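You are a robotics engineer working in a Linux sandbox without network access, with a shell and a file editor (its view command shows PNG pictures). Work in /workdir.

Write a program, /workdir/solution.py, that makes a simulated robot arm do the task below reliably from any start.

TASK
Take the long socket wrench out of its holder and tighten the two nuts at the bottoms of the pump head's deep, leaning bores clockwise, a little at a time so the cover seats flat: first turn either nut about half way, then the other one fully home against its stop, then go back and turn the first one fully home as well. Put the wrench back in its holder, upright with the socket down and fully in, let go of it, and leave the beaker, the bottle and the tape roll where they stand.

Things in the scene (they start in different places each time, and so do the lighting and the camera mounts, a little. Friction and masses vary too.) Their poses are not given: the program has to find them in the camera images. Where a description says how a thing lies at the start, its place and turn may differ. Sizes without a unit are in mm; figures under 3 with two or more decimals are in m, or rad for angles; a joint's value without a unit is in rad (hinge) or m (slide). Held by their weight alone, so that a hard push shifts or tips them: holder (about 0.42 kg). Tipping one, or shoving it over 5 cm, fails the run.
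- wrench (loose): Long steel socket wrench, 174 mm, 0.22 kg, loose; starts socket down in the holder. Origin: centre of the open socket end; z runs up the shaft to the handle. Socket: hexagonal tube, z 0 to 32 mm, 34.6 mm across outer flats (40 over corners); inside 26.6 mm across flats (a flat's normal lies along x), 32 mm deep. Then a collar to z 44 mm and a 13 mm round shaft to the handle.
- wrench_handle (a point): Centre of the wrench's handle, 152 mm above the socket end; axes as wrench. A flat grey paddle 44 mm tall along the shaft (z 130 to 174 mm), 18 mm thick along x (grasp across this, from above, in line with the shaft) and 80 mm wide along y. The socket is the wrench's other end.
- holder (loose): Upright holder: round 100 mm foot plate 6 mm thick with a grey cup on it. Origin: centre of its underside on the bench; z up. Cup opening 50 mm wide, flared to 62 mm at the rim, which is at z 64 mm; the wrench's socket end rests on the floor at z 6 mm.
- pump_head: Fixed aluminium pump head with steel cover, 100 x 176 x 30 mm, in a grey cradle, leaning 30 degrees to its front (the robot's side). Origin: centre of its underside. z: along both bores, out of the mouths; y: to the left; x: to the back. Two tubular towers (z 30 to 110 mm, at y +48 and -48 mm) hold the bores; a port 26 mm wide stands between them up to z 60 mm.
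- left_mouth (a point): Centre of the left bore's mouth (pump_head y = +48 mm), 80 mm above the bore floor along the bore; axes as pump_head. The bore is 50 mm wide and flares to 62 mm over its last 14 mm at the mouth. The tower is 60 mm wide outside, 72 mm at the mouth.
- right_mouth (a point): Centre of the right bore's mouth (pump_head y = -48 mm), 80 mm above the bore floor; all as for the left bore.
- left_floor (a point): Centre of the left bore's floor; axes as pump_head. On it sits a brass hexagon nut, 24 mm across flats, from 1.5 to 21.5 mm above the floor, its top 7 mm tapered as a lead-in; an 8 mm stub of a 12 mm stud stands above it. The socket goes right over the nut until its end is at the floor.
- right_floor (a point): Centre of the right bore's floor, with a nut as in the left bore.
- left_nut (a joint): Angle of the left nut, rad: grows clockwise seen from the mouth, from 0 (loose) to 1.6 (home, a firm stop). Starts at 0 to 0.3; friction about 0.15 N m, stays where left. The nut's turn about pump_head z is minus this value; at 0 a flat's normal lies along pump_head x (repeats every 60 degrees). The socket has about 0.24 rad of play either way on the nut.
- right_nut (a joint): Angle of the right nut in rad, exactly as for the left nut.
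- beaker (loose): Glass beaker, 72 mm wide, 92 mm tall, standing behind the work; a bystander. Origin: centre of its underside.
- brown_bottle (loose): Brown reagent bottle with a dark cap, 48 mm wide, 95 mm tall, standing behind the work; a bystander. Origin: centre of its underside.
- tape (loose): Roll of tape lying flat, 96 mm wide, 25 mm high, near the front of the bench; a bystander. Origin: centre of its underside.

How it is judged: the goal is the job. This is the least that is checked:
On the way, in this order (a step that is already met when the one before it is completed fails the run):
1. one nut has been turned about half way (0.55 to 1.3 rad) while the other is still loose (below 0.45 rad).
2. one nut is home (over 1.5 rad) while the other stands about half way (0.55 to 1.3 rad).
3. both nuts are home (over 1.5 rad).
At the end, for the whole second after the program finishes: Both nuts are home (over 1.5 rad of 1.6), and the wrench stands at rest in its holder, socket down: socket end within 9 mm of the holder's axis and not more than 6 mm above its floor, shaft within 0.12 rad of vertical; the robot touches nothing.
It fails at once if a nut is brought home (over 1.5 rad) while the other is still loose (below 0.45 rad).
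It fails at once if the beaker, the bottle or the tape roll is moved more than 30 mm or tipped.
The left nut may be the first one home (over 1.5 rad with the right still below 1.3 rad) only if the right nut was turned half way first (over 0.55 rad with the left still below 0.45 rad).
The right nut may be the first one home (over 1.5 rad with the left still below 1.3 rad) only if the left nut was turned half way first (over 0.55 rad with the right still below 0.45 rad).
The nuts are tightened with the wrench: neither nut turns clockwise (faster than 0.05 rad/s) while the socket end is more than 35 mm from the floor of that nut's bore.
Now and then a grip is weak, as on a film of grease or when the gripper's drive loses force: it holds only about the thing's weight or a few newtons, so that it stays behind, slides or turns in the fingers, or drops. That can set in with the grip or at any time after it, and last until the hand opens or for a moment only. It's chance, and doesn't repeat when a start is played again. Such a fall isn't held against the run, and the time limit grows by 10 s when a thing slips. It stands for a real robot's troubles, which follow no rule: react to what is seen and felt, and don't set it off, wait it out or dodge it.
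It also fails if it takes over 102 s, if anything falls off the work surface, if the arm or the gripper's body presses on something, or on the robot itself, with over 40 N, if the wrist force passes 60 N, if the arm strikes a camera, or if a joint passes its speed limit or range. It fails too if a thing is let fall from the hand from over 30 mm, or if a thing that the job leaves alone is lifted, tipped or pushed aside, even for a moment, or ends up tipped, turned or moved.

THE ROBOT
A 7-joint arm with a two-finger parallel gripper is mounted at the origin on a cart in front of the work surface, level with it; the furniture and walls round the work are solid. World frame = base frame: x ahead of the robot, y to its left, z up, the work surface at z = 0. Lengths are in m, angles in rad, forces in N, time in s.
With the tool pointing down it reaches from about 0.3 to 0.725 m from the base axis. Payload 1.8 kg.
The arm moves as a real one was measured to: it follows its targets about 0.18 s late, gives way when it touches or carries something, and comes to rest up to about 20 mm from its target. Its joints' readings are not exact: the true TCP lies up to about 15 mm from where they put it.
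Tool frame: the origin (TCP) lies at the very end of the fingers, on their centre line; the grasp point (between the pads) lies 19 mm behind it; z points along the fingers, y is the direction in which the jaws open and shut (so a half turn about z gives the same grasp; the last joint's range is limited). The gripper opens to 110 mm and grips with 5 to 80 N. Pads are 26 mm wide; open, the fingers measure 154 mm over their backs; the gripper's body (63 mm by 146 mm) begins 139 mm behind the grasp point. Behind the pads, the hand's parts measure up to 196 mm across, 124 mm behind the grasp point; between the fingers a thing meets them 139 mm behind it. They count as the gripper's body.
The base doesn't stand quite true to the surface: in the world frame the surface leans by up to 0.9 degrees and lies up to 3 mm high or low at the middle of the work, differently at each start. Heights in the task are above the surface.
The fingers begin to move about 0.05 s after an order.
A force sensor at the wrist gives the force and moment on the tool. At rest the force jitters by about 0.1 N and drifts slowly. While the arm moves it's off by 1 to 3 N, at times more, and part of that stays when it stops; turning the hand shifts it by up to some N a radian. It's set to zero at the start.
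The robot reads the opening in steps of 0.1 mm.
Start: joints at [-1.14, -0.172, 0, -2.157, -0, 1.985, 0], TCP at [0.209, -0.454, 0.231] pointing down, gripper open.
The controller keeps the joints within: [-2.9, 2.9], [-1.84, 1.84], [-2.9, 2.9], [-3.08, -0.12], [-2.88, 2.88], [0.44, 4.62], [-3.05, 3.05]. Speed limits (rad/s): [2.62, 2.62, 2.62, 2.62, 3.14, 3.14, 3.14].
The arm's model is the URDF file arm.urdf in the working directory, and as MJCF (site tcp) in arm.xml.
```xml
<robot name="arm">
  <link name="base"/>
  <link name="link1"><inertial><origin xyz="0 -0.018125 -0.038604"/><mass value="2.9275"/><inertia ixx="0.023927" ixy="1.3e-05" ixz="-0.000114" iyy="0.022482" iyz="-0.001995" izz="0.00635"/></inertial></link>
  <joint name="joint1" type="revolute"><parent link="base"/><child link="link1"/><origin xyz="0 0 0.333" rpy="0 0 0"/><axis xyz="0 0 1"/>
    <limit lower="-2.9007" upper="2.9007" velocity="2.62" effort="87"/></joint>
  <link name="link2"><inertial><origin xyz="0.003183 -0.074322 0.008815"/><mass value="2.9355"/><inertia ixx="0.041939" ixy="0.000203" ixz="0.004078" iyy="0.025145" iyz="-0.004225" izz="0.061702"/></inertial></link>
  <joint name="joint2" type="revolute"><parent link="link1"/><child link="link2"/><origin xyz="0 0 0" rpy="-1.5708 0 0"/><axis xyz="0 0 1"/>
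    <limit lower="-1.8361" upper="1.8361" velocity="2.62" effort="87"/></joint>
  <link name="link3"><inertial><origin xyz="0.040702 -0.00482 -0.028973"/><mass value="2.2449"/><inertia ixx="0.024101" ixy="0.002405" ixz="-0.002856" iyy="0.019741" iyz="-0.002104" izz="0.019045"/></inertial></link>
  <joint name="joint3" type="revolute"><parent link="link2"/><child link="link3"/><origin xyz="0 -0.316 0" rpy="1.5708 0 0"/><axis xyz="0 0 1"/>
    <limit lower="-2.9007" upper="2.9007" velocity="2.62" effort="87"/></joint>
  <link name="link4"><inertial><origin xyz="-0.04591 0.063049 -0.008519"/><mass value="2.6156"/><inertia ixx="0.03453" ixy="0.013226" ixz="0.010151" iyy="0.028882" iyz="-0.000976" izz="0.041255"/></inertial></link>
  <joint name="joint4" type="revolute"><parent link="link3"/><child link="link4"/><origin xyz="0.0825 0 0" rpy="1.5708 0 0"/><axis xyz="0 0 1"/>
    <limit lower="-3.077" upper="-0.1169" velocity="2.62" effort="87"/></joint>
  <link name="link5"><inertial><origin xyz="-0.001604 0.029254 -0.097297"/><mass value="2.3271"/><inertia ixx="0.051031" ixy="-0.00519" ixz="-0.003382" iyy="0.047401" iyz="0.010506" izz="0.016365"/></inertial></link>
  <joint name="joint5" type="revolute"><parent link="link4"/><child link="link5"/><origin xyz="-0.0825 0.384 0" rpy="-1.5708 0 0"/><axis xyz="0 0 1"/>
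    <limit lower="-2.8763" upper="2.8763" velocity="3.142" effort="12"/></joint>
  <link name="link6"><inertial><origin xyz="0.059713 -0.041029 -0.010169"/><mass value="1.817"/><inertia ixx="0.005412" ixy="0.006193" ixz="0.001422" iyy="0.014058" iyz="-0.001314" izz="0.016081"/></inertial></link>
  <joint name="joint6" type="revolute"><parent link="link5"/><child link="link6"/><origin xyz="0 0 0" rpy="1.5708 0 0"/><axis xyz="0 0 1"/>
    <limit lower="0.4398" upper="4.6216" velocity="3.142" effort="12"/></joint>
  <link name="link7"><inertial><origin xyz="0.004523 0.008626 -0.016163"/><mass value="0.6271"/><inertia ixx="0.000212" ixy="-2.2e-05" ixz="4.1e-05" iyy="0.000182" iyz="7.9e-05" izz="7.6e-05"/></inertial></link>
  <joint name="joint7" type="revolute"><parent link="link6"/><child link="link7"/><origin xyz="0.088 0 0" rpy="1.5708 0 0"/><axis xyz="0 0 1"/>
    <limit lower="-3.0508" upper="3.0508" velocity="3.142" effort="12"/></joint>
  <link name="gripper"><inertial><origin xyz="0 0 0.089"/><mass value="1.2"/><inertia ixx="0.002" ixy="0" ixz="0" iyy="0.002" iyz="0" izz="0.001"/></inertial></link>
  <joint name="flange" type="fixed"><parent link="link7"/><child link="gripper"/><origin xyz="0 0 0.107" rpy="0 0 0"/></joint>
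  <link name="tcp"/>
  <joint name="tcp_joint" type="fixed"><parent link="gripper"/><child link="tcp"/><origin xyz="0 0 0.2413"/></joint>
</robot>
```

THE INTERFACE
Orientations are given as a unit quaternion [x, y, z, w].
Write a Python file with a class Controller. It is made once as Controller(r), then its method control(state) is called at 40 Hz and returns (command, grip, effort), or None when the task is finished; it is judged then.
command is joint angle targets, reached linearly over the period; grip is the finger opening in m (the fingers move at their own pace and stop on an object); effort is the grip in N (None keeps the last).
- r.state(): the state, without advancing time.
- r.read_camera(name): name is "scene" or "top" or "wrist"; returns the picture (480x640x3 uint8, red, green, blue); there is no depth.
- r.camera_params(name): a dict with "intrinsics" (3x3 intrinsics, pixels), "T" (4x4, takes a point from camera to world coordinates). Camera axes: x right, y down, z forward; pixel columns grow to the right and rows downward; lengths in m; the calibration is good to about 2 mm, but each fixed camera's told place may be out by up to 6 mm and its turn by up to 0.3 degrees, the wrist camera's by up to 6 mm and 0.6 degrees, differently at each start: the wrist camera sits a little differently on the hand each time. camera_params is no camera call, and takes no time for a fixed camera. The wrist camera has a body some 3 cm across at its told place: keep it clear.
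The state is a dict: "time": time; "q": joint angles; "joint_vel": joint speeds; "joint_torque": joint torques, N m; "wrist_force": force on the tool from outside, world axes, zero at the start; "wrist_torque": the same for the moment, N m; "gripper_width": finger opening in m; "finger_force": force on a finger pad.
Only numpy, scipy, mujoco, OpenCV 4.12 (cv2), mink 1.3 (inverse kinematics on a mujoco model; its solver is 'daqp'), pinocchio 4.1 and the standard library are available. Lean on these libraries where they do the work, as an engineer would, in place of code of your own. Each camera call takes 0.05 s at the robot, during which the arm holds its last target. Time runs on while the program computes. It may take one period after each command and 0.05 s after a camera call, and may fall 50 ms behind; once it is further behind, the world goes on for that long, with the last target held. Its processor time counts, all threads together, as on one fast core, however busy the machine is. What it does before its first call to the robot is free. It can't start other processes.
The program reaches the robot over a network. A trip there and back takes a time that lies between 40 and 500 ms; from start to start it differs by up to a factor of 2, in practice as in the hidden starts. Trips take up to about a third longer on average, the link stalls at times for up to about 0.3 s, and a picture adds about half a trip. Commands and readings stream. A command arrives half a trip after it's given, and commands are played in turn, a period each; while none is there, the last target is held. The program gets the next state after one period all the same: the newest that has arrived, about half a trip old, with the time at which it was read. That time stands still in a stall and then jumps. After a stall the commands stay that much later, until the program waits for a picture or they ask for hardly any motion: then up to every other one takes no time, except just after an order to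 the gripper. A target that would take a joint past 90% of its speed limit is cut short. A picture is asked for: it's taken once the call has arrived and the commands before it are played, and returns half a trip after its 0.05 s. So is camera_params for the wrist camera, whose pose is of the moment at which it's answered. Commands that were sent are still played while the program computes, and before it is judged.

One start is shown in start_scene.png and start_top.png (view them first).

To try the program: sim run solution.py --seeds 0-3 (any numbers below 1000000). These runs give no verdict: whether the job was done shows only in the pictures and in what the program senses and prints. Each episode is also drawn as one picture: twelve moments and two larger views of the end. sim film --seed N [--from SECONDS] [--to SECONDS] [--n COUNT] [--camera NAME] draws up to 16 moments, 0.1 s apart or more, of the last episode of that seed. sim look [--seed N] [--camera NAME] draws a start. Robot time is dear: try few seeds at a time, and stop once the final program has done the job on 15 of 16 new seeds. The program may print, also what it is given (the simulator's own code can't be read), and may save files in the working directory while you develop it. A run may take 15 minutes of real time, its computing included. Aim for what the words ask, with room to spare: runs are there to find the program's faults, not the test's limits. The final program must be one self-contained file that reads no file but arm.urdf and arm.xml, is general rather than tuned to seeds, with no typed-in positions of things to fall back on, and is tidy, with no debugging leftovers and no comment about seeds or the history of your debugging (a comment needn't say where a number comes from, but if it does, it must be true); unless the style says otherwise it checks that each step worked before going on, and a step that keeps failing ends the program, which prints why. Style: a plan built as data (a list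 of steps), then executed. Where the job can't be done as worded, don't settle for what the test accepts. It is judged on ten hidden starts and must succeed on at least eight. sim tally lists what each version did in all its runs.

```bash
cd /workdir; ls -la; cat arm.xml; sim --help; nproc
```

View /workdir/start_scene.png

View /workdir/start_top.png

```text
total 780
drwxr-xr-x  3 agent agent   4096 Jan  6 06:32 .
drwxr-xr-x 23 root  root    4096 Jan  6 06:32 ..
-rw-r--r--  1 agent agent   3548 Jan  1  1970 arm.urdf
-rw-r--r--  1 agent agent   2521 Jan  1  1970 arm.xml
drwxr-xr-x  2 agent agent   4096 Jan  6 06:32 pics
-rw-r--r--  1 agent agent 474402 Jan  1  1970 start_scene.png
-rw-r--r--  1 agent agent 302548 Jan  1  1970 start_top.png
<mujoco model="arm">
  <compiler angle="radian" eulerseq="XYZ"/>
  <worldbody>
    <body name="link1" pos="0 0 0.333" euler="0 0 0">
      <joint name="joint1" axis="0 0 1" range="-2.9007 2.9007" armature="0.0347"/>
      <inertial pos="0 -0.018125 -0.038604" mass="2.9275" fullinertia="0.023927 0.022482 0.00635 1.3e-05 -0.000114 -0.001995"/>
      <body name="link2" pos="0 0 0" euler="-1.5708 0 0">
        <joint name="joint2" axis="0 0 1" range="-1.8361 1.8361" armature="0.0878"/>
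        <inertial pos="0.003183 -0.074322 0.008815" mass="2.9355" fullinertia="0.041939 0.025145 0.061702 0.000203 0.004078 -0.004225"/>
        <body name="link3" pos="0 -0.316 0" euler="1.5708 0 0">
          <joint name="joint3" axis="0 0 1" range="-2.9007 2.9007" armature="0.0958"/>
          <inertial pos="0.040702 -0.00482 -0.028973" mass="2.2449" fullinertia="0.024101 0.019741 0.019045 0.002405 -0.002856 -0.002104"/>
          <body name="link4" pos="0.0825 0 0" euler="1.5708 0 0">
            <joint name="joint4" axis="0 0 1" range="-3.077 -0.1169" armature="0.032"/>
            <inertial pos="-0.04591 0.063049 -0.008519" mass="2.6156" fullinertia="0.03453 0.028882 0.041255 0.013226 0.010151 -0.000976"/>
            <body name="link5" pos="-0.0825 0.384 0" euler="-1.5708 0 0">
              <joint name="joint5" axis="0 0 1" range="-2.8763 2.8763" armature="0.0621"/>
              <inertial pos="-0.001604 0.029254 -0.097297" mass="2.3271" fullinertia="0.051031 0.047401 0.016365 -0.00519 -0.003382 0.010506"/>
              <body name="link6" pos="0 0 0" euler="1.5708 0 0">
                <joint name="joint6" axis="0 0 1" range="0.4398 4.6216" armature="0.0664"/>
                <inertial pos="0.059713 -0.041029 -0.010169" mass="1.817" fullinertia="0.005412 0.014058 0.016081 0.006193 0.001422 -0.001314"/>
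                <body name="link7" pos="0.088 0 0" euler="1.5708 0 0">
                  <joint name="joint7" axis="0 0 1" range="-3.0508 3.0508" armature="0.021"/>
                  <inertial pos="0.004523 0.008626 -0.016163" mass="0.6271" fullinertia="0.000212 0.000182 7.6e-05 -2.2e-05 4.1e-05 7.9e-05"/>
                  <body name="gripper" pos="0 0 0.107" euler="0 0 0">
                    <inertial pos="0 0 0.089" mass="1.2" diaginertia="0.002 0.002 0.001"/>
                    <site name="tcp" pos="0 0 0.2413"/>
                  </body>
                </body>
              </body>
            </body>
          </body>
        </body>
      </body>
    </body>
  </worldbody>
</mujoco>usage: sim [-h] {run,look,film,tally} ...

positional arguments:
  {run,look,film,tally}

options:
  -h, --help            show this help message and exit
4
```

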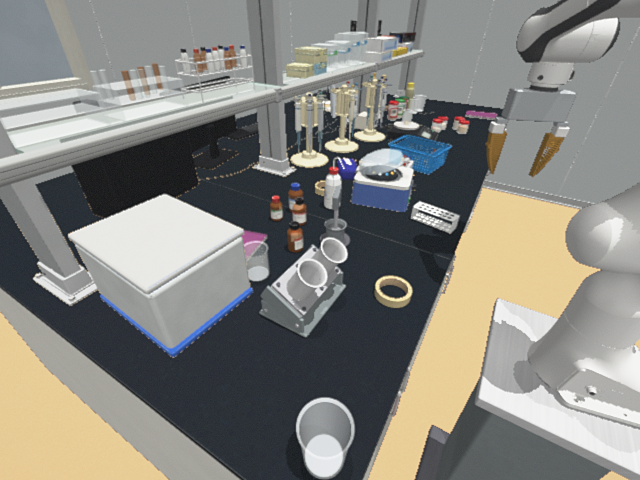

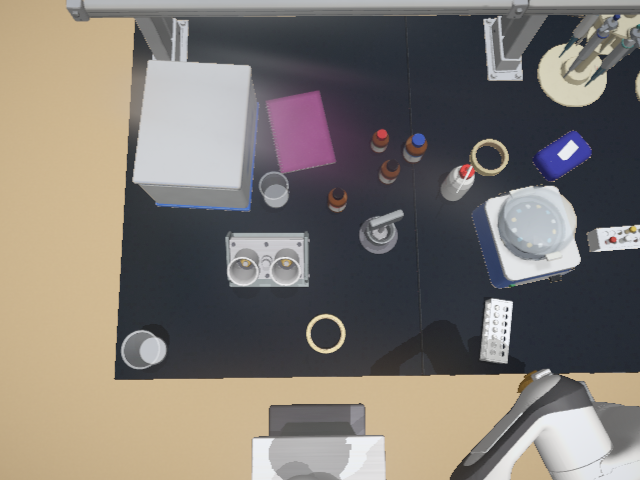

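```bash
cd /workdir; for c in run look film tally; do sim $c --help; done; for s in 1 2 3 4 5 6; do sim look --seed $s --camera top; done; sim look --seed 1 --camera wrist; sim look --seed 1; ls pics; python -c "import PIL, matplotlib; print('ok')"
```

```text
usage: sim run [-h] [--seeds SEEDS] [--film] program

positional arguments:
  program

options:
  -h, --help     show this help message and exit
  --seeds SEEDS
  --film
usage: sim look [-h] [--seed SEED] [--camera CAMERA]

options:
  -h, --help       show this help message and exit
  --seed SEED
  --camera CAMERA
usage: sim film [-h] [--seed SEED] [--from START] [--to STOP] [--n N]
                [--camera CAMERA]

options:
  -h, --help       show this help message and exit
  --seed SEED
  --from START
  --to STOP
  --n N
  --camera CAMERA
usage: sim tally [-h] [program]

positional arguments:
  program

options:
  -h, --help  show this help message and exit
picture: /workdir/pics/look_1.png
picture: /workdir/pics/look_2.png
picture: /workdir/pics/look_3.png
picture: /workdir/pics/look_4.png
picture: /workdir/pics/look_5.png
picture: /workdir/pics/look_6.png
picture: /workdir/pics/look_7.png
picture: /workdir/pics/look_8.png
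look_1.png
look_2.png
look_3.png
look_4.png
look_5.png
look_6.png
look_7.png
look_8.png
Traceback (most recent call last):
  File "<string>", line 1, in <module>
    import PIL, matplotlib; print('ok')
    ^^^^^^^^^^^^^^^^^^^^^^
ModuleNotFoundError: No module named 'matplotlib'
```

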